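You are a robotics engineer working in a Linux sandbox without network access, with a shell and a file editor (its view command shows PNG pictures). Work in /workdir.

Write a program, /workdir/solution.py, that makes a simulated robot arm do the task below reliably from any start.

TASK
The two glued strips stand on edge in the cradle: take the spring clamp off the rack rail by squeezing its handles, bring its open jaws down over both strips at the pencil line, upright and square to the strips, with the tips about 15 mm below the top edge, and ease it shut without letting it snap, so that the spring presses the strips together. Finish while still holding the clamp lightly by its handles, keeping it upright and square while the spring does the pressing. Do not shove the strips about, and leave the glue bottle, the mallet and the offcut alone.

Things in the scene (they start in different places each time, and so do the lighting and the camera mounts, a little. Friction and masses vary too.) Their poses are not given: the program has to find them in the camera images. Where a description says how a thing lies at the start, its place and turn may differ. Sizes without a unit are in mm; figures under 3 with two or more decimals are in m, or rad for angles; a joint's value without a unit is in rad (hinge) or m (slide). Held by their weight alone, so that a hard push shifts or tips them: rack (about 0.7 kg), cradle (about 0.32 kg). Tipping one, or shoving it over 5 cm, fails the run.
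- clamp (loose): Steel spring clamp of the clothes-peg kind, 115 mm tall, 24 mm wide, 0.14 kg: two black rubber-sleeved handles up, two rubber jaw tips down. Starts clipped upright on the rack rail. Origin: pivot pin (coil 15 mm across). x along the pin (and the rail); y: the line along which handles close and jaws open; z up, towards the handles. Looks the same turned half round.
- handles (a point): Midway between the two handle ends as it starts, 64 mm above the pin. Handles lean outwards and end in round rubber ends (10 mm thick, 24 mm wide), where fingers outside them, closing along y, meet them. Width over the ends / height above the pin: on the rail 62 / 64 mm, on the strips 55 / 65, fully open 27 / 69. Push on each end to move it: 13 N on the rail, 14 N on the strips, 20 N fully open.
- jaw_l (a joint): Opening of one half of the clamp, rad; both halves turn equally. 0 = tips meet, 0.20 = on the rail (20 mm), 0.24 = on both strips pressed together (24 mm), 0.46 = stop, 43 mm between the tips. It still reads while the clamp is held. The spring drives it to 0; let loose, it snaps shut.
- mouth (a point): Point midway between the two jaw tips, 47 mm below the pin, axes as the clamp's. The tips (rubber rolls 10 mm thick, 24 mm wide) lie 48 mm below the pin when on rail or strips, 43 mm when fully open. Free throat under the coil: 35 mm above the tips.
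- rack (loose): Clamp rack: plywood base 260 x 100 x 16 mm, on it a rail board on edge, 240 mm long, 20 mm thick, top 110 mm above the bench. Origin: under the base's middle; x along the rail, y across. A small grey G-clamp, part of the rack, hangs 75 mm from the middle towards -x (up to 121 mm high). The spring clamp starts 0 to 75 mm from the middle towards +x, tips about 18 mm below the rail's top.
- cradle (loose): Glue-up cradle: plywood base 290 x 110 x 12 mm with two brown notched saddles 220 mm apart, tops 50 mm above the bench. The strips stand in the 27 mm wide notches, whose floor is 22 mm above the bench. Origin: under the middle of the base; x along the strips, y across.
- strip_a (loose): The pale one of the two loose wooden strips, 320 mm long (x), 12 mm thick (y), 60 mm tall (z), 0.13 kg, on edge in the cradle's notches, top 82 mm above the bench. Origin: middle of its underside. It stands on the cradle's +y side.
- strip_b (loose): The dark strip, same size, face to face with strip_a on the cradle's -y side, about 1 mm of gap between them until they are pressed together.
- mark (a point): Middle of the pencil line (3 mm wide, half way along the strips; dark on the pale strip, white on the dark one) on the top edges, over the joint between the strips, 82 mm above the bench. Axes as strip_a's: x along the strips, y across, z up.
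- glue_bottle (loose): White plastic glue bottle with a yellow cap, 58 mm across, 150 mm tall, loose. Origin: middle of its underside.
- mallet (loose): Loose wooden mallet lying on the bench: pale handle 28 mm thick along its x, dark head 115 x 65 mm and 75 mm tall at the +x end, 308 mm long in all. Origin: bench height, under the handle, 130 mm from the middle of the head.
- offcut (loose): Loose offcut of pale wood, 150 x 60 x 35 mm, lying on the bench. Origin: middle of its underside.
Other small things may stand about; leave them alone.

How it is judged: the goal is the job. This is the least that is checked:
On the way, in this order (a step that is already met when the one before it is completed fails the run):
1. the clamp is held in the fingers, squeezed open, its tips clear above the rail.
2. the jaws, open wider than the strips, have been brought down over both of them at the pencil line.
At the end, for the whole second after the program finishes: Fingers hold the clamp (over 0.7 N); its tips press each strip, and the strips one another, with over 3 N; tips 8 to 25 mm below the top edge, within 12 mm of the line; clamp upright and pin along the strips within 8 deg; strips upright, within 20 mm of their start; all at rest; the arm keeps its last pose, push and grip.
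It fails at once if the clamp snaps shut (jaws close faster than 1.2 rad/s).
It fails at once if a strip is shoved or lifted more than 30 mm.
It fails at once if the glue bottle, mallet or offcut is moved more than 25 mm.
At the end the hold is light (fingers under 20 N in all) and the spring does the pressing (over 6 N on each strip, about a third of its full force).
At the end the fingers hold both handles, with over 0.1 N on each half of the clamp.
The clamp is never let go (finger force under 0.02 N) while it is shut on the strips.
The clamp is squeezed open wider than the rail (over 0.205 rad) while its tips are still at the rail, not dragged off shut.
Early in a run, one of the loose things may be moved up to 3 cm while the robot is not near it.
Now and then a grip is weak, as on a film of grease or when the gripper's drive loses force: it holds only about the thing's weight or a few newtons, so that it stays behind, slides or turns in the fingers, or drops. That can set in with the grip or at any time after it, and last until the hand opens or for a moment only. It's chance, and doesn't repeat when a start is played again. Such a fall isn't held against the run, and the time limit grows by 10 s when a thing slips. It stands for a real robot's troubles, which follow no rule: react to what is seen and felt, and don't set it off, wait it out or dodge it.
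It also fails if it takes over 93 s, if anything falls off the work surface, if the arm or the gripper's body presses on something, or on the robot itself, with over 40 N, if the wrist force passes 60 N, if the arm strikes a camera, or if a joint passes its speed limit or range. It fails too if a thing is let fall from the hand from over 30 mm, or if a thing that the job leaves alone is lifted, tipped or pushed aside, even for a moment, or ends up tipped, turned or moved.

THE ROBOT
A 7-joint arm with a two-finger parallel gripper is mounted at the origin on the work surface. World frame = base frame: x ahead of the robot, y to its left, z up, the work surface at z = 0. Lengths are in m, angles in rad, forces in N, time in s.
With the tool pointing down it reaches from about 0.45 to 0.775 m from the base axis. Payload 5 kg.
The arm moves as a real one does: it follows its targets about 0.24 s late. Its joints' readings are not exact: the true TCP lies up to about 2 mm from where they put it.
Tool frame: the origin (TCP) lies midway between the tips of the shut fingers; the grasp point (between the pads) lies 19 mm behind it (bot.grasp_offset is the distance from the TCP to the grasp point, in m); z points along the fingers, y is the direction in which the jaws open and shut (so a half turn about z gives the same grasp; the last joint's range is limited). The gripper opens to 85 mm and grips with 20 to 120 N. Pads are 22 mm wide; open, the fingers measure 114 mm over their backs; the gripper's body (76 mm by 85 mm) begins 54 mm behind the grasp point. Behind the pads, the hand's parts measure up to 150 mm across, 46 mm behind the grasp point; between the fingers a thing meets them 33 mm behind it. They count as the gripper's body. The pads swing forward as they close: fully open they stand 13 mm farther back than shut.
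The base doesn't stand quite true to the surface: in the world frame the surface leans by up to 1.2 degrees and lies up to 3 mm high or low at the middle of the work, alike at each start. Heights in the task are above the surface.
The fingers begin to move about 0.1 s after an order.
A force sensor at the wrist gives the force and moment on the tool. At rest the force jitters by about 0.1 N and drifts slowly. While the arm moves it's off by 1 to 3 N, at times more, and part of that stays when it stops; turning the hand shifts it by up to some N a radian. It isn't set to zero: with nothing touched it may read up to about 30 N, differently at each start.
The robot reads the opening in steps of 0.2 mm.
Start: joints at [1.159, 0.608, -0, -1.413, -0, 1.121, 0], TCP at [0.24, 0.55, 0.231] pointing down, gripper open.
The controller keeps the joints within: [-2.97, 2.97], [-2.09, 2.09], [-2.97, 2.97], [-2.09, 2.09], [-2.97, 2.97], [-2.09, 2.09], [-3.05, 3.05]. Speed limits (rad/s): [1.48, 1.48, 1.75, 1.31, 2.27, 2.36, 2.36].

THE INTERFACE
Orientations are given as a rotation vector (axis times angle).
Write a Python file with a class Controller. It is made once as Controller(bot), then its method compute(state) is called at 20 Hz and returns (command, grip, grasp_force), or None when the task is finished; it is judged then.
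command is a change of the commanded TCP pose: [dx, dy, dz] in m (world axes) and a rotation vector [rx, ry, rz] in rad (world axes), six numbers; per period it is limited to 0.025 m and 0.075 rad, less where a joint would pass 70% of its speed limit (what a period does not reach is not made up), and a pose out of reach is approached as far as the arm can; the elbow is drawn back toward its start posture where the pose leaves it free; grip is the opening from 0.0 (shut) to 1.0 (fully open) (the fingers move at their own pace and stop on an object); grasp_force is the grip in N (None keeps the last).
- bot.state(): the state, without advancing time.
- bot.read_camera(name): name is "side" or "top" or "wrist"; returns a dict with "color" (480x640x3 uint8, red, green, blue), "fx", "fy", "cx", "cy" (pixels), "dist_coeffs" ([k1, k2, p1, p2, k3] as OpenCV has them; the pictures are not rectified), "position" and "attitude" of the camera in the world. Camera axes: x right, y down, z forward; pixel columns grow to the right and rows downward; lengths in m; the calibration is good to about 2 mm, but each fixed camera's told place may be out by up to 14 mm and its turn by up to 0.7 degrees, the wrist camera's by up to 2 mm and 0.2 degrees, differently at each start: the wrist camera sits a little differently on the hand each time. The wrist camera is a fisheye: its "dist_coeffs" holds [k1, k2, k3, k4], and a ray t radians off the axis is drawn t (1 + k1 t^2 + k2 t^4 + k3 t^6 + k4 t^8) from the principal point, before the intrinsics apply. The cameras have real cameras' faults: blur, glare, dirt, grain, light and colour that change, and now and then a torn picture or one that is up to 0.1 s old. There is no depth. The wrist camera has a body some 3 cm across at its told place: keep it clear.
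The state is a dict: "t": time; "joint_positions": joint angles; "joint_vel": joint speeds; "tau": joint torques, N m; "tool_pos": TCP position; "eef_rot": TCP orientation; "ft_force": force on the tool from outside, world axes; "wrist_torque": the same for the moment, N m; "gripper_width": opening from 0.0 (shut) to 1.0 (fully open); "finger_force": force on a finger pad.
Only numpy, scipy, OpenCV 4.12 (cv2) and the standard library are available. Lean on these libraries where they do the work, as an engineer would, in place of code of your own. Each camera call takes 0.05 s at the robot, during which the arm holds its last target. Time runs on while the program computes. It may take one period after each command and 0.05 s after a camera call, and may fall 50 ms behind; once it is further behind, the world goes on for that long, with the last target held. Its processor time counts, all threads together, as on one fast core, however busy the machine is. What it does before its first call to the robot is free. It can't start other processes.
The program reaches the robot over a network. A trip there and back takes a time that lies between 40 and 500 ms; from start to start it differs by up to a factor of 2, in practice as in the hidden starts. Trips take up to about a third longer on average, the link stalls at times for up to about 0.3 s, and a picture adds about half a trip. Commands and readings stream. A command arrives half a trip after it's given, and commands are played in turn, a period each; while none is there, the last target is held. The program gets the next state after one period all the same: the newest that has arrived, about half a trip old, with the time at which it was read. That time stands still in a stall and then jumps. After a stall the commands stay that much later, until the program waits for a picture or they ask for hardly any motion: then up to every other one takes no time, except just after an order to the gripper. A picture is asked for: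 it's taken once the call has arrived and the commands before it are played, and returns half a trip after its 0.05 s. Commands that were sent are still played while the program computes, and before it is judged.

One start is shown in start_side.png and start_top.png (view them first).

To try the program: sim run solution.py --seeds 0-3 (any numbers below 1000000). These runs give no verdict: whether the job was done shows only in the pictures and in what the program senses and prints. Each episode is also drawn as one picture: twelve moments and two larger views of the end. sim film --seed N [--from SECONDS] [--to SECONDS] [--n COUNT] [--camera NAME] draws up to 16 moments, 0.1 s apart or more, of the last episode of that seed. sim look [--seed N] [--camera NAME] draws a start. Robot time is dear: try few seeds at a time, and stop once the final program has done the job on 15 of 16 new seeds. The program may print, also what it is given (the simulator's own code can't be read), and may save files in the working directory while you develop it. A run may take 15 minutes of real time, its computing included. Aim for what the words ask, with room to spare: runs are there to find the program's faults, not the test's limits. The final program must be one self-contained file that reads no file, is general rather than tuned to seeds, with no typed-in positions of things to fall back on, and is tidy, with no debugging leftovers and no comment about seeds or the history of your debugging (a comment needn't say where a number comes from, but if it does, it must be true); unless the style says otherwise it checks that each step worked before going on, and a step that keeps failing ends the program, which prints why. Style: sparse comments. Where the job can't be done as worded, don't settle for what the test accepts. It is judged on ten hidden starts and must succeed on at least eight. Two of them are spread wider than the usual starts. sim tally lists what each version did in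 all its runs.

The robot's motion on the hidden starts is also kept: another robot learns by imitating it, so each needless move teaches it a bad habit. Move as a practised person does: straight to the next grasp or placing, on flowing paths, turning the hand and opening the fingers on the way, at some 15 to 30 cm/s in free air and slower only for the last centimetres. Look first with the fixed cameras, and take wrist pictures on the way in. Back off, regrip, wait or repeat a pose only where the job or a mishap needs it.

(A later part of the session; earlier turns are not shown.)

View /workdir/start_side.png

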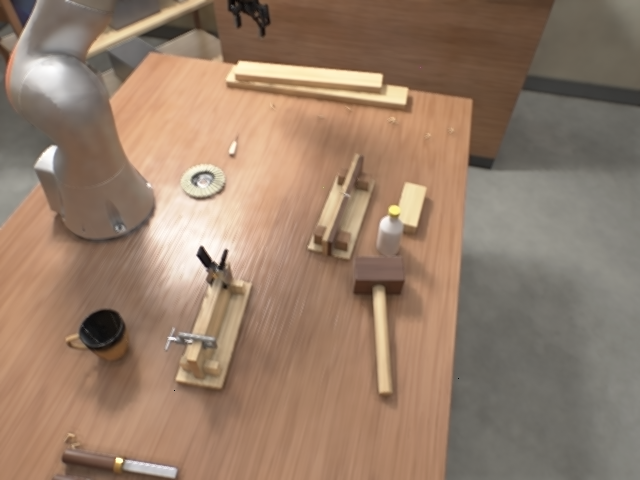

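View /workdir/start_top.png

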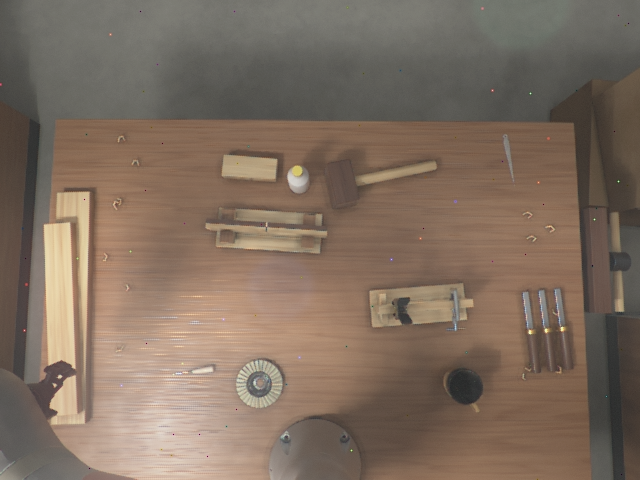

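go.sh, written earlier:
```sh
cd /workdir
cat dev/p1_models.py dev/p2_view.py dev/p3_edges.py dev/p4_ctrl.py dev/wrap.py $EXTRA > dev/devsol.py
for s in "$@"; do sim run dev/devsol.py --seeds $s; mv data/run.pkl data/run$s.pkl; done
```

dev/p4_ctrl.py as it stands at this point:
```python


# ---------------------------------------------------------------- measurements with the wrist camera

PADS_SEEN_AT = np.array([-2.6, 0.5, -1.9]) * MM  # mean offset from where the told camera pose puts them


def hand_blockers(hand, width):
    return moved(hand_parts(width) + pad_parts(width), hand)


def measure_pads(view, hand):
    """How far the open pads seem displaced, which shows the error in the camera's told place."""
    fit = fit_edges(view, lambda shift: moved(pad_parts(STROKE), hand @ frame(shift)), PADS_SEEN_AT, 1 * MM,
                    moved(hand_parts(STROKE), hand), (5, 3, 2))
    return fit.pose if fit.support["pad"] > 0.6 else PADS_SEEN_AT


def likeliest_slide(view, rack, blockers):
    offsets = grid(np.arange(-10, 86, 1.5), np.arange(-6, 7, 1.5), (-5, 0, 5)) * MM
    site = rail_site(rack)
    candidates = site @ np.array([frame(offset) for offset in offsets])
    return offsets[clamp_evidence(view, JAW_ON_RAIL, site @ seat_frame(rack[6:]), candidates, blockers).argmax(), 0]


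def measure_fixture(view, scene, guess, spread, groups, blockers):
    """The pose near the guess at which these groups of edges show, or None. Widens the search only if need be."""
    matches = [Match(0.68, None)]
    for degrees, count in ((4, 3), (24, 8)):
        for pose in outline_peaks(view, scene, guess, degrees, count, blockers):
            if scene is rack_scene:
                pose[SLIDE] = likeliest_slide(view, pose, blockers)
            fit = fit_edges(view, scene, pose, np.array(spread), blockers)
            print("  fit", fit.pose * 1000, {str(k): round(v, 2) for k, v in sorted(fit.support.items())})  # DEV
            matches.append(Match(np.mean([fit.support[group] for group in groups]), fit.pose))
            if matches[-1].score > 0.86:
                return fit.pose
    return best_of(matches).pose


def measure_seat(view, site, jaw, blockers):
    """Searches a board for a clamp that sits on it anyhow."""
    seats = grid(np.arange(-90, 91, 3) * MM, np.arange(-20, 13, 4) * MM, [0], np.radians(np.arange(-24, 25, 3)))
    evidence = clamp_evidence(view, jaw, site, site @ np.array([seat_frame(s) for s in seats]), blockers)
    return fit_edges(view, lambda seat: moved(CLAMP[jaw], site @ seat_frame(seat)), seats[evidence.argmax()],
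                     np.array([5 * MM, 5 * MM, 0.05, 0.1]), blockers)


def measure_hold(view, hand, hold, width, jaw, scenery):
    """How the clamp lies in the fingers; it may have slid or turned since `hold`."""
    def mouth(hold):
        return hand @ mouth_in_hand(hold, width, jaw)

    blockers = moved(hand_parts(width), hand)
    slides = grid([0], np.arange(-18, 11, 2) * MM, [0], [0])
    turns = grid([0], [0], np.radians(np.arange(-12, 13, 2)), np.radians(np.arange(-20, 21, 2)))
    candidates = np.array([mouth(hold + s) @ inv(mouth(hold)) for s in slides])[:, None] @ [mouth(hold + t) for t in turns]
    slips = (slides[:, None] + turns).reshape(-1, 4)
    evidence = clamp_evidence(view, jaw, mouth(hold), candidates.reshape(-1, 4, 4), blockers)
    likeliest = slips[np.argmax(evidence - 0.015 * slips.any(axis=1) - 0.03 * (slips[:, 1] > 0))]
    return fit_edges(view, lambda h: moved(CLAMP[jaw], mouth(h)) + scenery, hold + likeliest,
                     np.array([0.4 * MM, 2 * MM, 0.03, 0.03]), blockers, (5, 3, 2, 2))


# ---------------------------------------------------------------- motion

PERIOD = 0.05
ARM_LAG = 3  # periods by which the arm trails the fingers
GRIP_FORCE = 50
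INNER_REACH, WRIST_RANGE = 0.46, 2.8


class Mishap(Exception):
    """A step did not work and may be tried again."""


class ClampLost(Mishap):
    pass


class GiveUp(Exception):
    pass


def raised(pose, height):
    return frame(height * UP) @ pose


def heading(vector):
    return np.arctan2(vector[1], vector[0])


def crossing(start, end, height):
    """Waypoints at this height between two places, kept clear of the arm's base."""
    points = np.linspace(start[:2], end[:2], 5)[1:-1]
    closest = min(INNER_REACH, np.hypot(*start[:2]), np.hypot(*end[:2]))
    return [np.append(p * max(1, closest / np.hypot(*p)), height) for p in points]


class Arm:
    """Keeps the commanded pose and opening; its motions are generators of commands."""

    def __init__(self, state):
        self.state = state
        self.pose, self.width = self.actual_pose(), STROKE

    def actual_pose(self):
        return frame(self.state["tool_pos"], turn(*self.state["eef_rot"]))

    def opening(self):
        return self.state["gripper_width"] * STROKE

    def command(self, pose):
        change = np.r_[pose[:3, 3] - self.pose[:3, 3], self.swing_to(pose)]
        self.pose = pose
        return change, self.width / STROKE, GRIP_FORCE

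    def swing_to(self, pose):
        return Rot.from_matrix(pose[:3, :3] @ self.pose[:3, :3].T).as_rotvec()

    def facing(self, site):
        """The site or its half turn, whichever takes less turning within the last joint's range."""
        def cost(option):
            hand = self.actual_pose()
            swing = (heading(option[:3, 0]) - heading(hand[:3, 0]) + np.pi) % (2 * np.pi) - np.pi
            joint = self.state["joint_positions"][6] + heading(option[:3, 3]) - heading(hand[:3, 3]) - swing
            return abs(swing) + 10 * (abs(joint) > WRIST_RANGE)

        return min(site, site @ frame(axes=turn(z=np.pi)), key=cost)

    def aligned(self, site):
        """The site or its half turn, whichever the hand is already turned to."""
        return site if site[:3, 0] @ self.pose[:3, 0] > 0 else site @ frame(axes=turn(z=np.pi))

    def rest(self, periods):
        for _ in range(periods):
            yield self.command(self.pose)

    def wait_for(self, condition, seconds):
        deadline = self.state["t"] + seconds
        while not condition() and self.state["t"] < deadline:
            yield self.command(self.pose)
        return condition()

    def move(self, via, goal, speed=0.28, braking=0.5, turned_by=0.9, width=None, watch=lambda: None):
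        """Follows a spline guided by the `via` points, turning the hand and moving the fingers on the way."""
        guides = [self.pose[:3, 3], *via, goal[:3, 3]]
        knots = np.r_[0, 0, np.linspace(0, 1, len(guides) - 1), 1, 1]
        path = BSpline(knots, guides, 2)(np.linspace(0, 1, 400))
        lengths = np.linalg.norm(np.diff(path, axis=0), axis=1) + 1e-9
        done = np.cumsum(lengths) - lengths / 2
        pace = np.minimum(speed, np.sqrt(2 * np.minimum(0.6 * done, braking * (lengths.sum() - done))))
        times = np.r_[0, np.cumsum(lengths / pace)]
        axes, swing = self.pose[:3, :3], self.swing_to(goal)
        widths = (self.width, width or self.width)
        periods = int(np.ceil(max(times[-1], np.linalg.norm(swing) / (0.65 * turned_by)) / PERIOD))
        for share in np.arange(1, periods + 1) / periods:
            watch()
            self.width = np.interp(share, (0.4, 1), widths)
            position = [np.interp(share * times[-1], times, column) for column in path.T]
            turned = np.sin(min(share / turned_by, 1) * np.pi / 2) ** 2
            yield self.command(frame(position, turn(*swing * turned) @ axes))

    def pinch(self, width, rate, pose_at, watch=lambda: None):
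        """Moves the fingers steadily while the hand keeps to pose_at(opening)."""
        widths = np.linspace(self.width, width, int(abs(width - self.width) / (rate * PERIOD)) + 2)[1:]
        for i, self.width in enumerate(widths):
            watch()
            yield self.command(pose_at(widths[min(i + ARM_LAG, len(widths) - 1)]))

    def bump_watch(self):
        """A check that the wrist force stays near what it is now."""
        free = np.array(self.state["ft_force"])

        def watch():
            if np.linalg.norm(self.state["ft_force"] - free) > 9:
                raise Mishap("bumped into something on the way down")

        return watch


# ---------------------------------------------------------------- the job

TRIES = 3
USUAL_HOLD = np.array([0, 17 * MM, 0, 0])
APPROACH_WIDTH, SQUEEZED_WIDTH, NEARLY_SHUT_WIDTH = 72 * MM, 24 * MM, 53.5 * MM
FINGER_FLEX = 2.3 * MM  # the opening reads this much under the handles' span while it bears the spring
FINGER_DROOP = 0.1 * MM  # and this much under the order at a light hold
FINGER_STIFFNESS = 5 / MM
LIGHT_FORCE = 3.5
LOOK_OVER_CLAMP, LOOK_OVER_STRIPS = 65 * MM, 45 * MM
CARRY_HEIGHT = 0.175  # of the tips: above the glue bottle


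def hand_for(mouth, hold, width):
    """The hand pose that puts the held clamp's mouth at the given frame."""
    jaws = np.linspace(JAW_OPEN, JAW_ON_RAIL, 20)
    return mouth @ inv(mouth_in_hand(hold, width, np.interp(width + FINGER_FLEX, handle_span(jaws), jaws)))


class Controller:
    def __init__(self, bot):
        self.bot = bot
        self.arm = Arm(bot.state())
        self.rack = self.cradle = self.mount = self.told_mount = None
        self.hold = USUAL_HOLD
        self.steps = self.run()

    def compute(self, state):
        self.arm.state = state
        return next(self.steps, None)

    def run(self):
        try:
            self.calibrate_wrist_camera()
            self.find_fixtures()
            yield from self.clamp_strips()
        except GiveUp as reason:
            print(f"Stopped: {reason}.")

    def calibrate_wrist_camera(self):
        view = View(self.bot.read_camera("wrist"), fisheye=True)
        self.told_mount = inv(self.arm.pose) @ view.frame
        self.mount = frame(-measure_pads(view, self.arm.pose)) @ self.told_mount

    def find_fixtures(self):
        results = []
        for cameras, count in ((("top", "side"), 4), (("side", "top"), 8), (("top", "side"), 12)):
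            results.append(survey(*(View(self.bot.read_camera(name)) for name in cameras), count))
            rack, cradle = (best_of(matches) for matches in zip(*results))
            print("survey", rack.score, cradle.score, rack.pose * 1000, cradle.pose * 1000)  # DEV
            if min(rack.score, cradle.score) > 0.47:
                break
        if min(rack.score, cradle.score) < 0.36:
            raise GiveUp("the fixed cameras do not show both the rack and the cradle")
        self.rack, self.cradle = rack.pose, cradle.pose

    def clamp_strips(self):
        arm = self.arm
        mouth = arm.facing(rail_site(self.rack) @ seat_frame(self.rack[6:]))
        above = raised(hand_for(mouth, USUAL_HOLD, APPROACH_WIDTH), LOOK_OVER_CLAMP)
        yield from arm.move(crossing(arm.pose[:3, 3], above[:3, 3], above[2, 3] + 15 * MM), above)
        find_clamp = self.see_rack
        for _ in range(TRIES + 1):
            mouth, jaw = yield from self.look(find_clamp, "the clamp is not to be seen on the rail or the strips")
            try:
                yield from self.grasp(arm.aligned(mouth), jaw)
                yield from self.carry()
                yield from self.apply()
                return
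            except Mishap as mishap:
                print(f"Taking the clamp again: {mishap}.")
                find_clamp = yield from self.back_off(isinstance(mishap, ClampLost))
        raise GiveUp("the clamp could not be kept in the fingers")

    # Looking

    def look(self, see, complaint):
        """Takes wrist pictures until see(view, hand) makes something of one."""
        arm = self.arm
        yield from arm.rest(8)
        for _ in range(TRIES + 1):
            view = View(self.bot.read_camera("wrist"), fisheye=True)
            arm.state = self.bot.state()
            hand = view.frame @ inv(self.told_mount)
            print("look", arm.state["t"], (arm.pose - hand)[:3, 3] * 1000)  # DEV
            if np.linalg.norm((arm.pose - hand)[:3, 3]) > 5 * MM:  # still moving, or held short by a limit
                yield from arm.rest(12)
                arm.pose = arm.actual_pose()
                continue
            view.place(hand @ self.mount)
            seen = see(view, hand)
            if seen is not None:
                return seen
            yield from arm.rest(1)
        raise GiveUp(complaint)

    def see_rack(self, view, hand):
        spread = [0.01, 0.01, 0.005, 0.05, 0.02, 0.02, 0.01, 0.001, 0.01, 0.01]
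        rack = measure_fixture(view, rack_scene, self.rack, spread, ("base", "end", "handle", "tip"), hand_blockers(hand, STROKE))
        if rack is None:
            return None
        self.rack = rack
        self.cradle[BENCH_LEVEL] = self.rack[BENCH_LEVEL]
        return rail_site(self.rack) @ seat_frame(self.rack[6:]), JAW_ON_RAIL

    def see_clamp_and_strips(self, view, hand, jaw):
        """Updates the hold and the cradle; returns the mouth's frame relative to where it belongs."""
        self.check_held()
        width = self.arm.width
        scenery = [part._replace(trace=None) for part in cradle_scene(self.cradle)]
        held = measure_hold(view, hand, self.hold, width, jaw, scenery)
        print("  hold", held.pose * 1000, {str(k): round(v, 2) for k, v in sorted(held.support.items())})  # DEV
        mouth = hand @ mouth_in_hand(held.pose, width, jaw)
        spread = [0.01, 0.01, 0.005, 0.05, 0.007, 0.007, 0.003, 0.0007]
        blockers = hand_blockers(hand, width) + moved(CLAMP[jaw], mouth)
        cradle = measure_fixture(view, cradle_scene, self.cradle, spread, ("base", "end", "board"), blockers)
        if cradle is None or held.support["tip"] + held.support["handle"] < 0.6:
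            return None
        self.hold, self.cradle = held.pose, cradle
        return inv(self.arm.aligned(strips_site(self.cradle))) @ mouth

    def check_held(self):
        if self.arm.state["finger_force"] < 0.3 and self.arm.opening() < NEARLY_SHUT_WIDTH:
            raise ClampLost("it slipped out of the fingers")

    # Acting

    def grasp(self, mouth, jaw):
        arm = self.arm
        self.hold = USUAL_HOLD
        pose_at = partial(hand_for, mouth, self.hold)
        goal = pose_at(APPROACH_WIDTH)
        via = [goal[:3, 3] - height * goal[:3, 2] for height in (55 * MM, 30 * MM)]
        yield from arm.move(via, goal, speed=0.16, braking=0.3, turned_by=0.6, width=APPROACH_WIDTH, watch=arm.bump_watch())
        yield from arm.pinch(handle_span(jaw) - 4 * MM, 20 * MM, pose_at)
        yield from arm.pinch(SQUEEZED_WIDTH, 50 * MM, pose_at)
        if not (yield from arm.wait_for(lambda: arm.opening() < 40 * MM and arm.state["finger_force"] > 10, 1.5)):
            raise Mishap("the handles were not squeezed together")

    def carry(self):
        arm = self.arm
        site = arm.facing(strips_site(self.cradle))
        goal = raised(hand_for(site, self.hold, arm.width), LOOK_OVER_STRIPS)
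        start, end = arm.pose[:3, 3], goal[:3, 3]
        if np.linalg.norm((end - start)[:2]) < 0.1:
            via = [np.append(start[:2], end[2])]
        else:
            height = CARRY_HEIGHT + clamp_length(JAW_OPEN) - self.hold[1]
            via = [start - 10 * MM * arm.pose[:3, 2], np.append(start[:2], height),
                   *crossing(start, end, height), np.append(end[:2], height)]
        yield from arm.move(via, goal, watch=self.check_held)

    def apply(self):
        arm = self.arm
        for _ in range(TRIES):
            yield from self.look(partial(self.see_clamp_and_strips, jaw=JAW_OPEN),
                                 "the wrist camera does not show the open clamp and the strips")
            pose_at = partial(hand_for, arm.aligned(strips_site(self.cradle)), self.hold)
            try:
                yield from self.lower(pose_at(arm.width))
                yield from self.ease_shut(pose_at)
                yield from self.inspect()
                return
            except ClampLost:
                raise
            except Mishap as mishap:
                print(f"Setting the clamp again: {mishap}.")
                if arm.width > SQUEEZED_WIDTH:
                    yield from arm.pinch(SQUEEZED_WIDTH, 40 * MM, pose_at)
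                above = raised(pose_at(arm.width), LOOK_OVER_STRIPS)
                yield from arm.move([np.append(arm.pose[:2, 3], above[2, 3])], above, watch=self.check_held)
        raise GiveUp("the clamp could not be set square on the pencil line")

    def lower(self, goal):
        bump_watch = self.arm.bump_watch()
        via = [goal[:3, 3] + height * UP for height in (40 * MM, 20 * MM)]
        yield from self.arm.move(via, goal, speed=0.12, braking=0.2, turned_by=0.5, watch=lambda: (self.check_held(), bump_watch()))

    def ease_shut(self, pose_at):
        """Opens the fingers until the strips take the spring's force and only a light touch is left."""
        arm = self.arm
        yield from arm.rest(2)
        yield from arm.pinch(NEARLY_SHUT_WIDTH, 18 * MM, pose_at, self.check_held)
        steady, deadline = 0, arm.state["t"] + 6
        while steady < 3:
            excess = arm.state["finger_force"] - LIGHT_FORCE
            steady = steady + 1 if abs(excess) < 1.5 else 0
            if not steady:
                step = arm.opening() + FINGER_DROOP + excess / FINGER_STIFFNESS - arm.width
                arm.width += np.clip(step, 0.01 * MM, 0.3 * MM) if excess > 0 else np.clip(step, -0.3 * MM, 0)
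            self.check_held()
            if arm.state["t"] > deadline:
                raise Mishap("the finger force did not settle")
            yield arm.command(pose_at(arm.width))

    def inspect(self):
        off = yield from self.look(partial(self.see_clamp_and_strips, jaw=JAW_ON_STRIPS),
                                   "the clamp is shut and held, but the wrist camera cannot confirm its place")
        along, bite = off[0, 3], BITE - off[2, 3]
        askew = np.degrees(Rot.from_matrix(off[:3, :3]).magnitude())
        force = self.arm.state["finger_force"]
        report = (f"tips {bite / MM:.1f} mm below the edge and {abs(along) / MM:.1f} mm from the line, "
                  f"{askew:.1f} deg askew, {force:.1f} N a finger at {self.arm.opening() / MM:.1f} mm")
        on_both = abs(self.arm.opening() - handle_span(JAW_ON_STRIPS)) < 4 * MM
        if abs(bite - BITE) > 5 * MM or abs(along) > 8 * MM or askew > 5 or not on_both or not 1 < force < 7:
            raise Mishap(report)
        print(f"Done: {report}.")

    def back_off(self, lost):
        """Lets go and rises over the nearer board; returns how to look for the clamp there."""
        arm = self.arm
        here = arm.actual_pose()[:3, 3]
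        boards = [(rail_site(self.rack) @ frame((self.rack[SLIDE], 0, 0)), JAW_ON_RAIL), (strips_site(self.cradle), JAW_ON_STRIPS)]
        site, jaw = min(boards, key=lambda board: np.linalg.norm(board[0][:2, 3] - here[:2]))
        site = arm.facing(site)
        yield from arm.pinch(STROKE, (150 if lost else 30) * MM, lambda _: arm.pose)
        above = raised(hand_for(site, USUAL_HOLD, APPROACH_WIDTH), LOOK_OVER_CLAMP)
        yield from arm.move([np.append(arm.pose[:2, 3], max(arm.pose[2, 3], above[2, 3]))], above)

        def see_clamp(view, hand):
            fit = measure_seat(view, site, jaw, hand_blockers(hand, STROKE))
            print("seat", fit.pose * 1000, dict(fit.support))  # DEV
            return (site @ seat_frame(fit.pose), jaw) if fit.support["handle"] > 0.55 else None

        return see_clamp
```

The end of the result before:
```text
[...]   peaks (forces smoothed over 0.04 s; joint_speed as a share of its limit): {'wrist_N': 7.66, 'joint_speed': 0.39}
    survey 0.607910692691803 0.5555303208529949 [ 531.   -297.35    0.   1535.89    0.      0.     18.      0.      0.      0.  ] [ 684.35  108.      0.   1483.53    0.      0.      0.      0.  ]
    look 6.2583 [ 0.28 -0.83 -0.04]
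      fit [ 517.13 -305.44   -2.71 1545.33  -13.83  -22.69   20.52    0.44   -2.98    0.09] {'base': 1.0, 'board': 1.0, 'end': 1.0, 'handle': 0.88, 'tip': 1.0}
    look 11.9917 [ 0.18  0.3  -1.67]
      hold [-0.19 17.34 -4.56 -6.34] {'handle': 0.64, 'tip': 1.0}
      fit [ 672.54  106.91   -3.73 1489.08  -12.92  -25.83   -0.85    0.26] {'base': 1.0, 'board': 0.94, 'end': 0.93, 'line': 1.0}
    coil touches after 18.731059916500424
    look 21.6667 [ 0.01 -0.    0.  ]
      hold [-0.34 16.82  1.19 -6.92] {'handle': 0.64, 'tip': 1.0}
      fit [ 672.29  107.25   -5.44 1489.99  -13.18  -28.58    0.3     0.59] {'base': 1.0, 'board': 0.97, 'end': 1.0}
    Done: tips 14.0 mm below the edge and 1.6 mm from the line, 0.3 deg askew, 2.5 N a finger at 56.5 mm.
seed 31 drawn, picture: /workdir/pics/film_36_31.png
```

```bash
cd /workdir; python3 - <<'E'
exec(open('/workdir/dev/ed.py').read())
s=open('/workdir/dev/p4_ctrl.py').read()
a=s.index('    def apply(self)'); b=s.index('    def ease_shut')
s=s[:a]+'''    def hand_at_strips(self, width):
        return hand_for(self.arm.aligned(strips_site(self.cradle)), self.hold, width)

    def apply(self):
        arm = self.arm
        for attempt in range(TRIES):
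            if attempt:
                arm.width = max(arm.width, arm.opening())
                yield from arm.pinch(SQUEEZED_WIDTH, 40 * MM, lambda _: arm.pose)
                above = raised(self.hand_at_strips(arm.width), LOOK_OVER_STRIPS)
                yield from arm.move([np.append(arm.pose[:2, 3], above[2, 3])], above, watch=self.check_held)
            try:
                yield from self.look(partial(self.see_clamp_and_strips, jaw=JAW_OPEN),
                                     "the wrist camera does not show the open clamp and the strips")
                yield from self.lower()
                yield from self.ease_shut()
                yield from self.inspect()
                return
            except ClampLost:
                raise
            except Mishap as mishap:
                print(f"The clamp is not set right: {mishap}.")
        raise GiveUp("the clamp could not be set square on the pencil line")

    def lower(self):
        arm = self.arm
        goal, check_bump = self.hand_at_strips(arm.width), arm.bump_watch()

        def watch():
            self.check_held()
            check_bump()
            if arm.opening() > 33 * MM:
                raise Mishap("the fingers gave way to the spring")

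        via = [goal[:3, 3] + height * UP for height in (40 * MM, 20 * MM)]
        yield from arm.move(via, goal, speed=0.12, braking=0.2, turned_by=0.5, watch=watch)

'''+s[b:]
open('/workdir/dev/p4_ctrl.py','w').write(s)
rep('p4_ctrl','def ease_shut(self, pose_at)','def ease_shut(self)')
rep('p4_ctrl','18 * MM, pose_at, self.check','18 * MM, self.hand_at_strips, self.check')
rep('p4_ctrl','yield arm.command(pose_at(arm.width))','yield arm.command(self.hand_at_strips(arm.width))')
rep('p4_ctrl','''                yield from arm.pinch(SQUEEZED_WIDTH, 40 * MM, lambda _: arm.pose)
''','''                mouth = arm.pose @ inv(hand_for(frame(), self.hold, arm.width))
                yield from arm.pinch(SQUEEZED_WIDTH, 30 * MM, partial(hand_for, mouth, self.hold))
''')
rep('p4_ctrl','    # Looking\n\n',''); rep('p4_ctrl','    # Acting\n\n','')
E
cat > dev/build.sh <<'E'
cd /workdir; cat dev/p1_models.py dev/p2_view.py dev/p3_edges.py dev/p4_ctrl.py | grep -v '# DEV$' > solution.py
E
bash dev/build.sh; awk 'length>120{print FILENAME": "FNR": "$0}' solution.py; sed -n '/measurements with/,$p' solution.py
```

```text
solution.py: 249:         parts = sorted(scene(pose), key=lambda p: p.points[:, 2].max() - 0.1 * np.hypot(*(p.points.mean(0) - self.eye)[:2]))
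solution.py: 378:         jacobian = approx_fprime(change, lambda c: (view.project(edges.points(scene(pose + spread * c))) * normal).sum(1),
solution.py: 387:     return Fit(pose + spread * change, defaultdict(float, {g: found[edges.groups == g].mean() for g in set(edges.groups)}))
solution.py: 488:     candidates = np.array([mouth(hold + s) @ inv(mouth(hold)) for s in slides])[:, None] @ [mouth(hold + t) for t in turns]
solution.py: 707:         rack = measure_fixture(view, rack_scene, self.rack, spread, ("base", "end", "handle", "tip"), hand_blockers(hand, STROKE))
solution.py: 739:         yield from arm.move(via, goal, speed=0.16, braking=0.3, turned_by=0.6, width=APPROACH_WIDTH, watch=arm.bump_watch())
solution.py: 830:         boards = [(rail_site(self.rack) @ frame((self.rack[SLIDE], 0, 0)), JAW_ON_RAIL), (strips_site(self.cradle), JAW_ON_STRIPS)]
# ---------------------------------------------------------------- measurements with the wrist camera

PADS_SEEN_AT = np.array([-2.6, 0.5, -1.9]) * MM  # mean offset from where the told camera pose puts them


def hand_blockers(hand, width):
    return moved(hand_parts(width) + pad_parts(width), hand)


def measure_pads(view, hand):
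    """How far the open pads seem displaced, which shows the error in the camera's told place."""
    fit = fit_edges(view, lambda shift: moved(pad_parts(STROKE), hand @ frame(shift)), PADS_SEEN_AT, 1 * MM,
                    moved(hand_parts(STROKE), hand), (5, 3, 2))
    return fit.pose if fit.support["pad"] > 0.6 else PADS_SEEN_AT


def likeliest_slide(view, rack, blockers):
    offsets = grid(np.arange(-10, 86, 1.5), np.arange(-6, 7, 1.5), (-5, 0, 5)) * MM
    site = rail_site(rack)
    candidates = site @ np.array([frame(offset) for offset in offsets])
    return offsets[clamp_evidence(view, JAW_ON_RAIL, site @ seat_frame(rack[6:]), candidates, blockers).argmax(), 0]


def measure_fixture(view, scene, guess, spread, groups, blockers):
    """The pose near the guess at which these groups of edges show, or None. Widens the search only if need be."""
    matches = [Match(0.68, None)]
    for degrees, count in ((4, 3), (24, 8)):
        for pose in outline_peaks(view, scene, guess, degrees, count, blockers):
            if scene is rack_scene:
                pose[SLIDE] = likeliest_slide(view, pose, blockers)
            fit = fit_edges(view, scene, pose, np.array(spread), blockers)
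            matches.append(Match(np.mean([fit.support[group] for group in groups]), fit.pose))
            if matches[-1].score > 0.86:
                return fit.pose
    return best_of(matches).pose


def measure_seat(view, site, jaw, blockers):
    """Searches a board for a clamp that sits on it anyhow."""
    seats = grid(np.arange(-90, 91, 3) * MM, np.arange(-20, 13, 4) * MM, [0], np.radians(np.arange(-24, 25, 3)))
    evidence = clamp_evidence(view, jaw, site, site @ np.array([seat_frame(s) for s in seats]), blockers)
    return fit_edges(view, lambda seat: moved(CLAMP[jaw], site @ seat_frame(seat)), seats[evidence.argmax()],
                     np.array([5 * MM, 5 * MM, 0.05, 0.1]), blockers)


def measure_hold(view, hand, hold, width, jaw, scenery):
    """How the clamp lies in the fingers; it may have slid or turned since `hold`."""
    def mouth(hold):
        return hand @ mouth_in_hand(hold, width, jaw)

    blockers = moved(hand_parts(width), hand)
    slides = grid([0], np.arange(-18, 11, 2) * MM, [0], [0])
    turns = grid([0], [0], np.radians(np.arange(-12, 13, 2)), np.radians(np.arange(-20, 21, 2)))
    candidates = np.array([mouth(hold + s) @ inv(mouth(hold)) for s in slides])[:, None] @ [mouth(hold + t) for t in turns]
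    slips = (slides[:, None] + turns).reshape(-1, 4)
    evidence = clamp_evidence(view, jaw, mouth(hold), candidates.reshape(-1, 4, 4), blockers)
    likeliest = slips[np.argmax(evidence - 0.015 * slips.any(axis=1) - 0.03 * (slips[:, 1] > 0))]
    return fit_edges(view, lambda h: moved(CLAMP[jaw], mouth(h)) + scenery, hold + likeliest,
                     np.array([0.4 * MM, 2 * MM, 0.03, 0.03]), blockers, (5, 3, 2, 2))


# ---------------------------------------------------------------- motion

PERIOD = 0.05
ARM_LAG = 3  # periods by which the arm trails the fingers
GRIP_FORCE = 50
INNER_REACH, WRIST_RANGE = 0.46, 2.8


class Mishap(Exception):
    """A step did not work and may be tried again."""


class ClampLost(Mishap):
    pass


class GiveUp(Exception):
    pass


def raised(pose, height):
    return frame(height * UP) @ pose


def heading(vector):
    return np.arctan2(vector[1], vector[0])


def crossing(start, end, height):
    """Waypoints at this height between two places, kept clear of the arm's base."""
    points = np.linspace(start[:2], end[:2], 5)[1:-1]
    closest = min(INNER_REACH, np.hypot(*start[:2]), np.hypot(*end[:2]))
    return [np.append(p * max(1, closest / np.hypot(*p)), height) for p in points]


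class Arm:
    """Keeps the commanded pose and opening; its motions are generators of commands."""

    def __init__(self, state):
        self.state = state
        self.pose, self.width = self.actual_pose(), STROKE

    def actual_pose(self):
        return frame(self.state["tool_pos"], turn(*self.state["eef_rot"]))

    def opening(self):
        return self.state["gripper_width"] * STROKE

    def command(self, pose):
        change = np.r_[pose[:3, 3] - self.pose[:3, 3], self.swing_to(pose)]
        self.pose = pose
        return change, self.width / STROKE, GRIP_FORCE

    def swing_to(self, pose):
        return Rot.from_matrix(pose[:3, :3] @ self.pose[:3, :3].T).as_rotvec()

    def facing(self, site):
        """The site or its half turn, whichever takes less turning within the last joint's range."""
        def cost(option):
            hand = self.actual_pose()
            swing = (heading(option[:3, 0]) - heading(hand[:3, 0]) + np.pi) % (2 * np.pi) - np.pi
            joint = self.state["joint_positions"][6] + heading(option[:3, 3]) - heading(hand[:3, 3]) - swing
            return abs(swing) + 10 * (abs(joint) > WRIST_RANGE)

        return min(site, site @ frame(axes=turn(z=np.pi)), key=cost)

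    def aligned(self, site):
        """The site or its half turn, whichever the hand is already turned to."""
        return site if site[:3, 0] @ self.pose[:3, 0] > 0 else site @ frame(axes=turn(z=np.pi))

    def rest(self, periods):
        for _ in range(periods):
            yield self.command(self.pose)

    def wait_for(self, condition, seconds):
        deadline = self.state["t"] + seconds
        while not condition() and self.state["t"] < deadline:
            yield self.command(self.pose)
        return condition()

    def move(self, via, goal, speed=0.28, braking=0.5, turned_by=0.9, width=None, watch=lambda: None):
        """Follows a spline guided by the `via` points, turning the hand and moving the fingers on the way."""
        guides = [self.pose[:3, 3], *via, goal[:3, 3]]
        knots = np.r_[0, 0, np.linspace(0, 1, len(guides) - 1), 1, 1]
        path = BSpline(knots, guides, 2)(np.linspace(0, 1, 400))
        lengths = np.linalg.norm(np.diff(path, axis=0), axis=1) + 1e-9
        done = np.cumsum(lengths) - lengths / 2
        pace = np.minimum(speed, np.sqrt(2 * np.minimum(0.6 * done, braking * (lengths.sum() - done))))
        times = np.r_[0, np.cumsum(lengths / pace)]
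        axes, swing = self.pose[:3, :3], self.swing_to(goal)
        widths = (self.width, width or self.width)
        periods = int(np.ceil(max(times[-1], np.linalg.norm(swing) / (0.65 * turned_by)) / PERIOD))
        for share in np.arange(1, periods + 1) / periods:
            watch()
            self.width = np.interp(share, (0.4, 1), widths)
            position = [np.interp(share * times[-1], times, column) for column in path.T]
            turned = np.sin(min(share / turned_by, 1) * np.pi / 2) ** 2
            yield self.command(frame(position, turn(*swing * turned) @ axes))

    def pinch(self, width, rate, pose_at, watch=lambda: None):
        """Moves the fingers steadily while the hand keeps to pose_at(opening)."""
        widths = np.linspace(self.width, width, int(abs(width - self.width) / (rate * PERIOD)) + 2)[1:]
        for i, self.width in enumerate(widths):
            watch()
            yield self.command(pose_at(widths[min(i + ARM_LAG, len(widths) - 1)]))

    def bump_watch(self):
        """A check that the wrist force stays near what it is now."""
        free = np.array(self.state["ft_force"])

        def watch():
            if np.linalg.norm(self.state["ft_force"] - free) > 9:
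                raise Mishap("bumped into something on the way down")

        return watch


# ---------------------------------------------------------------- the job

TRIES = 3
USUAL_HOLD = np.array([0, 17 * MM, 0, 0])
APPROACH_WIDTH, SQUEEZED_WIDTH, NEARLY_SHUT_WIDTH = 72 * MM, 24 * MM, 53.5 * MM
FINGER_FLEX = 2.3 * MM  # the opening reads this much under the handles' span while it bears the spring
FINGER_DROOP = 0.1 * MM  # and this much under the order at a light hold
FINGER_STIFFNESS = 5 / MM
LIGHT_FORCE = 3.5
LOOK_OVER_CLAMP, LOOK_OVER_STRIPS = 65 * MM, 45 * MM
CARRY_HEIGHT = 0.175  # of the tips: above the glue bottle


def hand_for(mouth, hold, width):
    """The hand pose that puts the held clamp's mouth at the given frame."""
    jaws = np.linspace(JAW_OPEN, JAW_ON_RAIL, 20)
    return mouth @ inv(mouth_in_hand(hold, width, np.interp(width + FINGER_FLEX, handle_span(jaws), jaws)))


class Controller:
    def __init__(self, bot):
        self.bot = bot
        self.arm = Arm(bot.state())
        self.rack = self.cradle = self.mount = self.told_mount = None
        self.hold = USUAL_HOLD
        self.steps = self.run()

    def compute(self, state):
        self.arm.state = state
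        return next(self.steps, None)

    def run(self):
        try:
            self.calibrate_wrist_camera()
            self.find_fixtures()
            yield from self.clamp_strips()
        except GiveUp as reason:
            print(f"Stopped: {reason}.")

    def calibrate_wrist_camera(self):
        view = View(self.bot.read_camera("wrist"), fisheye=True)
        self.told_mount = inv(self.arm.pose) @ view.frame
        self.mount = frame(-measure_pads(view, self.arm.pose)) @ self.told_mount

    def find_fixtures(self):
        results = []
        for cameras, count in ((("top", "side"), 4), (("side", "top"), 8), (("top", "side"), 12)):
            results.append(survey(*(View(self.bot.read_camera(name)) for name in cameras), count))
            rack, cradle = (best_of(matches) for matches in zip(*results))
            if min(rack.score, cradle.score) > 0.47:
                break
        if min(rack.score, cradle.score) < 0.36:
            raise GiveUp("the fixed cameras do not show both the rack and the cradle")
        self.rack, self.cradle = rack.pose, cradle.pose

    def clamp_strips(self):
        arm = self.arm
        mouth = arm.facing(rail_site(self.rack) @ seat_frame(self.rack[6:]))
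        above = raised(hand_for(mouth, USUAL_HOLD, APPROACH_WIDTH), LOOK_OVER_CLAMP)
        yield from arm.move(crossing(arm.pose[:3, 3], above[:3, 3], above[2, 3] + 15 * MM), above)
        find_clamp = self.see_rack
        for _ in range(TRIES + 1):
            mouth, jaw = yield from self.look(find_clamp, "the clamp is not to be seen on the rail or the strips")
            try:
                yield from self.grasp(arm.aligned(mouth), jaw)
                yield from self.carry()
                yield from self.apply()
                return
            except Mishap as mishap:
                print(f"Taking the clamp again: {mishap}.")
                find_clamp = yield from self.back_off(isinstance(mishap, ClampLost))
        raise GiveUp("the clamp could not be kept in the fingers")

    def look(self, see, complaint):
        """Takes wrist pictures until see(view, hand) makes something of one."""
        arm = self.arm
        yield from arm.rest(8)
        for _ in range(TRIES + 1):
            view = View(self.bot.read_camera("wrist"), fisheye=True)
            arm.state = self.bot.state()
            hand = view.frame @ inv(self.told_mount)
            if np.linalg.norm((arm.pose - hand)[:3, 3]) > 5 * MM:  # still moving, or held short by a limit
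                yield from arm.rest(12)
                arm.pose = arm.actual_pose()
                continue
            view.place(hand @ self.mount)
            seen = see(view, hand)
            if seen is not None:
                return seen
            yield from arm.rest(1)
        raise GiveUp(complaint)

    def see_rack(self, view, hand):
        spread = [0.01, 0.01, 0.005, 0.05, 0.02, 0.02, 0.01, 0.001, 0.01, 0.01]
        rack = measure_fixture(view, rack_scene, self.rack, spread, ("base", "end", "handle", "tip"), hand_blockers(hand, STROKE))
        if rack is None:
            return None
        self.rack = rack
        self.cradle[BENCH_LEVEL] = self.rack[BENCH_LEVEL]
        return rail_site(self.rack) @ seat_frame(self.rack[6:]), JAW_ON_RAIL

    def see_clamp_and_strips(self, view, hand, jaw):
        """Updates the hold and the cradle; returns the mouth's frame relative to where it belongs."""
        self.check_held()
        width = self.arm.width
        scenery = [part._replace(trace=None) for part in cradle_scene(self.cradle)]
        held = measure_hold(view, hand, self.hold, width, jaw, scenery)
        mouth = hand @ mouth_in_hand(held.pose, width, jaw)
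        spread = [0.01, 0.01, 0.005, 0.05, 0.007, 0.007, 0.003, 0.0007]
        blockers = hand_blockers(hand, width) + moved(CLAMP[jaw], mouth)
        cradle = measure_fixture(view, cradle_scene, self.cradle, spread, ("base", "end", "board"), blockers)
        if cradle is None or held.support["tip"] + held.support["handle"] < 0.6:
            return None
        self.hold, self.cradle = held.pose, cradle
        return inv(self.arm.aligned(strips_site(self.cradle))) @ mouth

    def check_held(self):
        if self.arm.state["finger_force"] < 0.3 and self.arm.opening() < NEARLY_SHUT_WIDTH:
            raise ClampLost("it slipped out of the fingers")

    def grasp(self, mouth, jaw):
        arm = self.arm
        self.hold = USUAL_HOLD
        pose_at = partial(hand_for, mouth, self.hold)
        goal = pose_at(APPROACH_WIDTH)
        via = [goal[:3, 3] - height * goal[:3, 2] for height in (55 * MM, 30 * MM)]
        yield from arm.move(via, goal, speed=0.16, braking=0.3, turned_by=0.6, width=APPROACH_WIDTH, watch=arm.bump_watch())
        yield from arm.pinch(handle_span(jaw) - 4 * MM, 20 * MM, pose_at)
        yield from arm.pinch(SQUEEZED_WIDTH, 50 * MM, pose_at)
        if not (yield from arm.wait_for(lambda: arm.opening() < 40 * MM and arm.state["finger_force"] > 10, 1.5)):
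            raise Mishap("the handles were not squeezed together")

    def carry(self):
        arm = self.arm
        site = arm.facing(strips_site(self.cradle))
        goal = raised(hand_for(site, self.hold, arm.width), LOOK_OVER_STRIPS)
        start, end = arm.pose[:3, 3], goal[:3, 3]
        if np.linalg.norm((end - start)[:2]) < 0.1:
            via = [np.append(start[:2], end[2])]
        else:
            height = CARRY_HEIGHT + clamp_length(JAW_OPEN) - self.hold[1]
            via = [start - 10 * MM * arm.pose[:3, 2], np.append(start[:2], height),
                   *crossing(start, end, height), np.append(end[:2], height)]
        yield from arm.move(via, goal, watch=self.check_held)

    def hand_at_strips(self, width):
        return hand_for(self.arm.aligned(strips_site(self.cradle)), self.hold, width)

    def apply(self):
        arm = self.arm
        for attempt in range(TRIES):
            if attempt:
                arm.width = max(arm.width, arm.opening())
                mouth = arm.pose @ inv(hand_for(frame(), self.hold, arm.width))
                yield from arm.pinch(SQUEEZED_WIDTH, 30 * MM, partial(hand_for, mouth, self.hold))
                above = raised(self.hand_at_strips(arm.width), LOOK_OVER_STRIPS)
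                yield from arm.move([np.append(arm.pose[:2, 3], above[2, 3])], above, watch=self.check_held)
            try:
                yield from self.look(partial(self.see_clamp_and_strips, jaw=JAW_OPEN),
                                     "the wrist camera does not show the open clamp and the strips")
                yield from self.lower()
                yield from self.ease_shut()
                yield from self.inspect()
                return
            except ClampLost:
                raise
            except Mishap as mishap:
                print(f"The clamp is not set right: {mishap}.")
        raise GiveUp("the clamp could not be set square on the pencil line")

    def lower(self):
        arm = self.arm
        goal, check_bump = self.hand_at_strips(arm.width), arm.bump_watch()

        def watch():
            self.check_held()
            check_bump()
            if arm.opening() > 33 * MM:
                raise Mishap("the fingers gave way to the spring")

        via = [goal[:3, 3] + height * UP for height in (40 * MM, 20 * MM)]
        yield from arm.move(via, goal, speed=0.12, braking=0.2, turned_by=0.5, watch=watch)

    def ease_shut(self):
        """Opens the fingers until the strips take the spring's force and only a light touch is left."""
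        arm = self.arm
        yield from arm.rest(2)
        yield from arm.pinch(NEARLY_SHUT_WIDTH, 18 * MM, self.hand_at_strips, self.check_held)
        steady, deadline = 0, arm.state["t"] + 6
        while steady < 3:
            excess = arm.state["finger_force"] - LIGHT_FORCE
            steady = steady + 1 if abs(excess) < 1.5 else 0
            if not steady:
                step = arm.opening() + FINGER_DROOP + excess / FINGER_STIFFNESS - arm.width
                arm.width += np.clip(step, 0.01 * MM, 0.3 * MM) if excess > 0 else np.clip(step, -0.3 * MM, 0)
            self.check_held()
            if arm.state["t"] > deadline:
                raise Mishap("the finger force did not settle")
            yield arm.command(self.hand_at_strips(arm.width))

    def inspect(self):
        off = yield from self.look(partial(self.see_clamp_and_strips, jaw=JAW_ON_STRIPS),
                                   "the clamp is shut and held, but the wrist camera cannot confirm its place")
        along, bite = off[0, 3], BITE - off[2, 3]
        askew = np.degrees(Rot.from_matrix(off[:3, :3]).magnitude())
        force = self.arm.state["finger_force"]
        report = (f"tips {bite / MM:.1f} mm below the edge and {abs(along) / MM:.1f} mm from the line, "
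                  f"{askew:.1f} deg askew, {force:.1f} N a finger at {self.arm.opening() / MM:.1f} mm")
        on_both = abs(self.arm.opening() - handle_span(JAW_ON_STRIPS)) < 4 * MM
        if abs(bite - BITE) > 5 * MM or abs(along) > 8 * MM or askew > 5 or not on_both or not 1 < force < 7:
            raise Mishap(report)
        print(f"Done: {report}.")

    def back_off(self, lost):
        """Lets go and rises over the nearer board; returns how to look for the clamp there."""
        arm = self.arm
        here = arm.actual_pose()[:3, 3]
        boards = [(rail_site(self.rack) @ frame((self.rack[SLIDE], 0, 0)), JAW_ON_RAIL), (strips_site(self.cradle), JAW_ON_STRIPS)]
        site, jaw = min(boards, key=lambda board: np.linalg.norm(board[0][:2, 3] - here[:2]))
        site = arm.facing(site)
        yield from arm.pinch(STROKE, (150 if lost else 30) * MM, lambda _: arm.pose)
        above = raised(hand_for(site, USUAL_HOLD, APPROACH_WIDTH), LOOK_OVER_CLAMP)
        yield from arm.move([np.append(arm.pose[:2, 3], max(arm.pose[2, 3], above[2, 3]))], above)

        def see_clamp(view, hand):
            fit = measure_seat(view, site, jaw, hand_blockers(hand, STROKE))
            return (site @ seat_frame(fit.pose), jaw) if fit.support["handle"] > 0.55 else None

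        return see_clamp
```

```bash
cd /workdir; python3 - <<'E'
exec(open('/workdir/dev/ed.py').read())
rep('p2_view','''        parts = sorted(scene(pose), key=lambda p: p.points[:, 2].max() - 0.1 * np.hypot(*(p.points.mean(0) - self.eye)[:2]))
''','''        def nearness(part):
            return part.points[:, 2].max() - 0.1 * np.linalg.norm((part.points.mean(0) - self.eye)[:2])

        parts = sorted(scene(pose), key=nearness)
''')
rep('p3_edges','''approx_fprime(change, lambda c: (view.project(edges.points(scene(pose + spread * c))) * normal).sum(1),
                                 1e-4)''','''approx_fprime(
            change, lambda c: (view.project(edges.points(scene(pose + spread * c))) * normal).sum(1), 1e-4)''')
rep('p3_edges','''    return Fit(pose + spread * change, defaultdict(float, {g: found[edges.groups == g].mean() for g in set(edges.groups)}))''','''    support = {group: found[edges.groups == group].mean() for group in set(edges.groups)}
    return Fit(pose + spread * change, defaultdict(float, support))''')
rep('p4_ctrl','''    candidates = np.array([mouth(hold + s) @ inv(mouth(hold)) for s in slides])[:, None] @ [mouth(hold + t) for t in turns]''','''    shifts = np.array([mouth(hold + slide) @ inv(mouth(hold)) for slide in slides])
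    candidates = shifts[:, None] @ np.array([mouth(hold + angles) for angles in turns])''')
rep('p4_ctrl','''    likeliest = slips[''','''    # In doubt it has not moved, least of all upwards.
    likeliest = slips[''')
rep('p4_ctrl','''        spread = [0.01, 0.01, 0.005, 0.05, 0.02, 0.02, 0.01, 0.001, 0.01, 0.01]
        rack = measure_fixture(view, rack_scene, self.rack, spread, ("base", "end", "handle", "tip"), hand_blockers(hand, STROKE))''','''        blockers = hand_blockers(hand, STROKE)
        rack = measure_fixture(view, rack_scene, self.rack, RACK_SPREAD, ("base", "end", "handle", "tip"), blockers)''')
rep('p4_ctrl','        spread = [0.01, 0.01, 0.005, 0.05, 0.007, 0.007, 0.003, 0.0007]\n','')
rep('p4_ctrl','self.cradle, spread,','self.cradle, CRADLE_SPREAD,'); rep('p4_ctrl','np.array(spread)','spread')
rep('p4_ctrl','puts them\n','''puts them
RACK_SPREAD = np.array([0.01, 0.01, 0.005, 0.05, 0.02, 0.02, 0.01, 0.001, 0.01, 0.01])
CRADLE_SPREAD = np.array([0.01, 0.01, 0.005, 0.05, 0.007, 0.007, 0.003, 0.0007])
''')
rep('p4_ctrl','width=APPROACH_WIDTH, watch=arm.bump','width=APPROACH_WIDTH,\n                            watch=arm.bump')
rep('p4_ctrl','JAW_ON_RAIL), (strips_site','JAW_ON_RAIL),\n                  (strips_site')
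rep('p4_ctrl','''        for i, self.width in enumerate(widths):
            watch()
''','''        for i, step_width in enumerate(widths):
            watch()
            self.width = step_width
''')
rep('p4_ctrl','that sits on it anyhow','that may have shifted or tilted on it')
rep('p4_ctrl','Taking the clamp again:','The clamp is not in hand:')
E
bash dev/build.sh; awk 'length>120' solution.py; grep -n -i -E "dev|dbg|seed|pickle" solution.py
cat > dev/injE.py <<'E'
_l=_Base.lower
def _lower(s):
    if not hasattr(s,'once'): s.once=1; s.cradle[6]+=.014
    yield from _l(s)
_Base.lower=_lower
E
EXTRA=dev/injE.py bash dev/go.sh 32 | grep -v -E "^1 run|printed"; sim run solution.py --seeds 1000-1003 | grep -v printed
```

```text
seed 32: ran (24.05 s, 1.54 s of it while the program computed)
  peaks (forces smoothed over 0.04 s; joint_speed as a share of its limit): {'wrist_N': 3.38, 'joint_speed': 0.34}
    survey 0.6817014664411545 0.6334837824106216 [ 594.    -63.      0.   1431.17    0.      0.     12.      0.      0.      0.  ] [ 436.32  279.35    0.   2111.85    0.      0.      0.      0.  ]
    look 5.4167 [ 0.42 -0.72 -0.06]
      fit [ 595.15  -85.74   -3.4  1423.75   -8.64  -19.18   10.01    0.25   -1.47    2.27] {'base': 1.0, 'board': 1.0, 'end': 0.8, 'handle': 0.87, 'tip': 1.0}
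    look 10.8333 [-0.01  0.14 -0.71]
      hold [-0.24 16.21 -5.34 -6.52] {'handle': 0.7, 'tip': 1.0}
      fit [ 437.25  257.23   -9.67 2116.95   -6.9   -22.51    0.26    0.4 ] {'base': 1.0, 'board': 0.95, 'end': 0.85}
    look 15.3833 [ 0.01  0.01 -0.02]
      hold [-0.22 16.64 23.82 -6.19] {'handle': 0.67, 'tip': 1.0}
      fit [ 443.55  246.92  -10.65 2118.38   -5.65  -23.9    12.82    0.62] {'base': 1.0, 'board': 0.87, 'end': 1.0}
    The clamp is not set right: tips 13.5 mm below the edge and 13.5 mm from the line, 0.9 deg askew, 2.9 N a finger at 56.3 mm.
    look 17.9833 [ 0.19 -0.29  0.42]
      hold [-0.35 16.14 -4.79 -8.56] {'handle': 0.68, 'tip': 1.0}
      fit [ 443.18  247.94  -12.28 2118.62   -4.65  -24.26   12.3     0.74] {'base': 0.95, 'board': 0.95, 'end': 1.0, 'line': 0.8}
    look 22.4667 [-0.02 -0.01 -0.03]
      hold [-0.34 16.36 30.49 -8.37] {'handle': 0.65, 'tip': 1.0}
      fit [ 442.52  248.77  -10.74 2118.05   -3.03  -24.17   10.95    0.83] {'base': 1.0, 'board': 0.91, 'end': 1.0}
    Done: tips 16.5 mm below the edge and 0.4 mm from the line, 1.0 deg askew, 2.8 N a finger at 56.3 mm.
seed 32 drawn, picture: /workdir/pics/film_37_32.png
seed 1000: ran (18.31 s, 1.16 s of it while the program computed)
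  peaks (forces smoothed over 0.04 s; joint_speed as a share of its limit): {'wrist_N': 2.82, 'joint_speed': 0.5}
    Done: tips 15.2 mm below the edge and 0.5 mm from the line, 0.6 deg askew, 3.2 N a finger at 56.3 mm.
seed 1001: ran (16.47 s, 1.18 s of it while the program computed)
  peaks (forces smoothed over 0.04 s; joint_speed as a share of its limit): {'wrist_N': 3.09, 'joint_speed': 0.43}
    Done: tips 13.6 mm below the edge and 2.2 mm from the line, 0.4 deg askew, 2.5 N a finger at 56.5 mm.
seed 1002: ran (17.49 s, 1.19 s of it while the program computed)
  peaks (forces smoothed over 0.04 s; joint_speed as a share of its limit): {'wrist_N': 3.06, 'joint_speed': 0.45}
    Done: tips 14.5 mm below the edge and 4.5 mm from the line, 1.6 deg askew, 3.2 N a finger at 56.3 mm.
seed 1003: ran (15.45 s, 1.12 s of it while the program computed)
  peaks (forces smoothed over 0.04 s; joint_speed as a share of its limit): {'wrist_N': 3.34, 'joint_speed': 0.42}
    Done: tips 13.6 mm below the edge and 0.2 mm from the line, 0.9 deg askew, 3.2 N a finger at 56.3 mm.
seed 1000 drawn, picture: /workdir/pics/film_41_1000.png
seed 1001 drawn, picture: /workdir/pics/film_41_1001.png
seed 1002 drawn, picture: /workdir/pics/film_41_1002.png
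seed 1003 drawn, picture: /workdir/pics/film_41_1003.png
4 run
```

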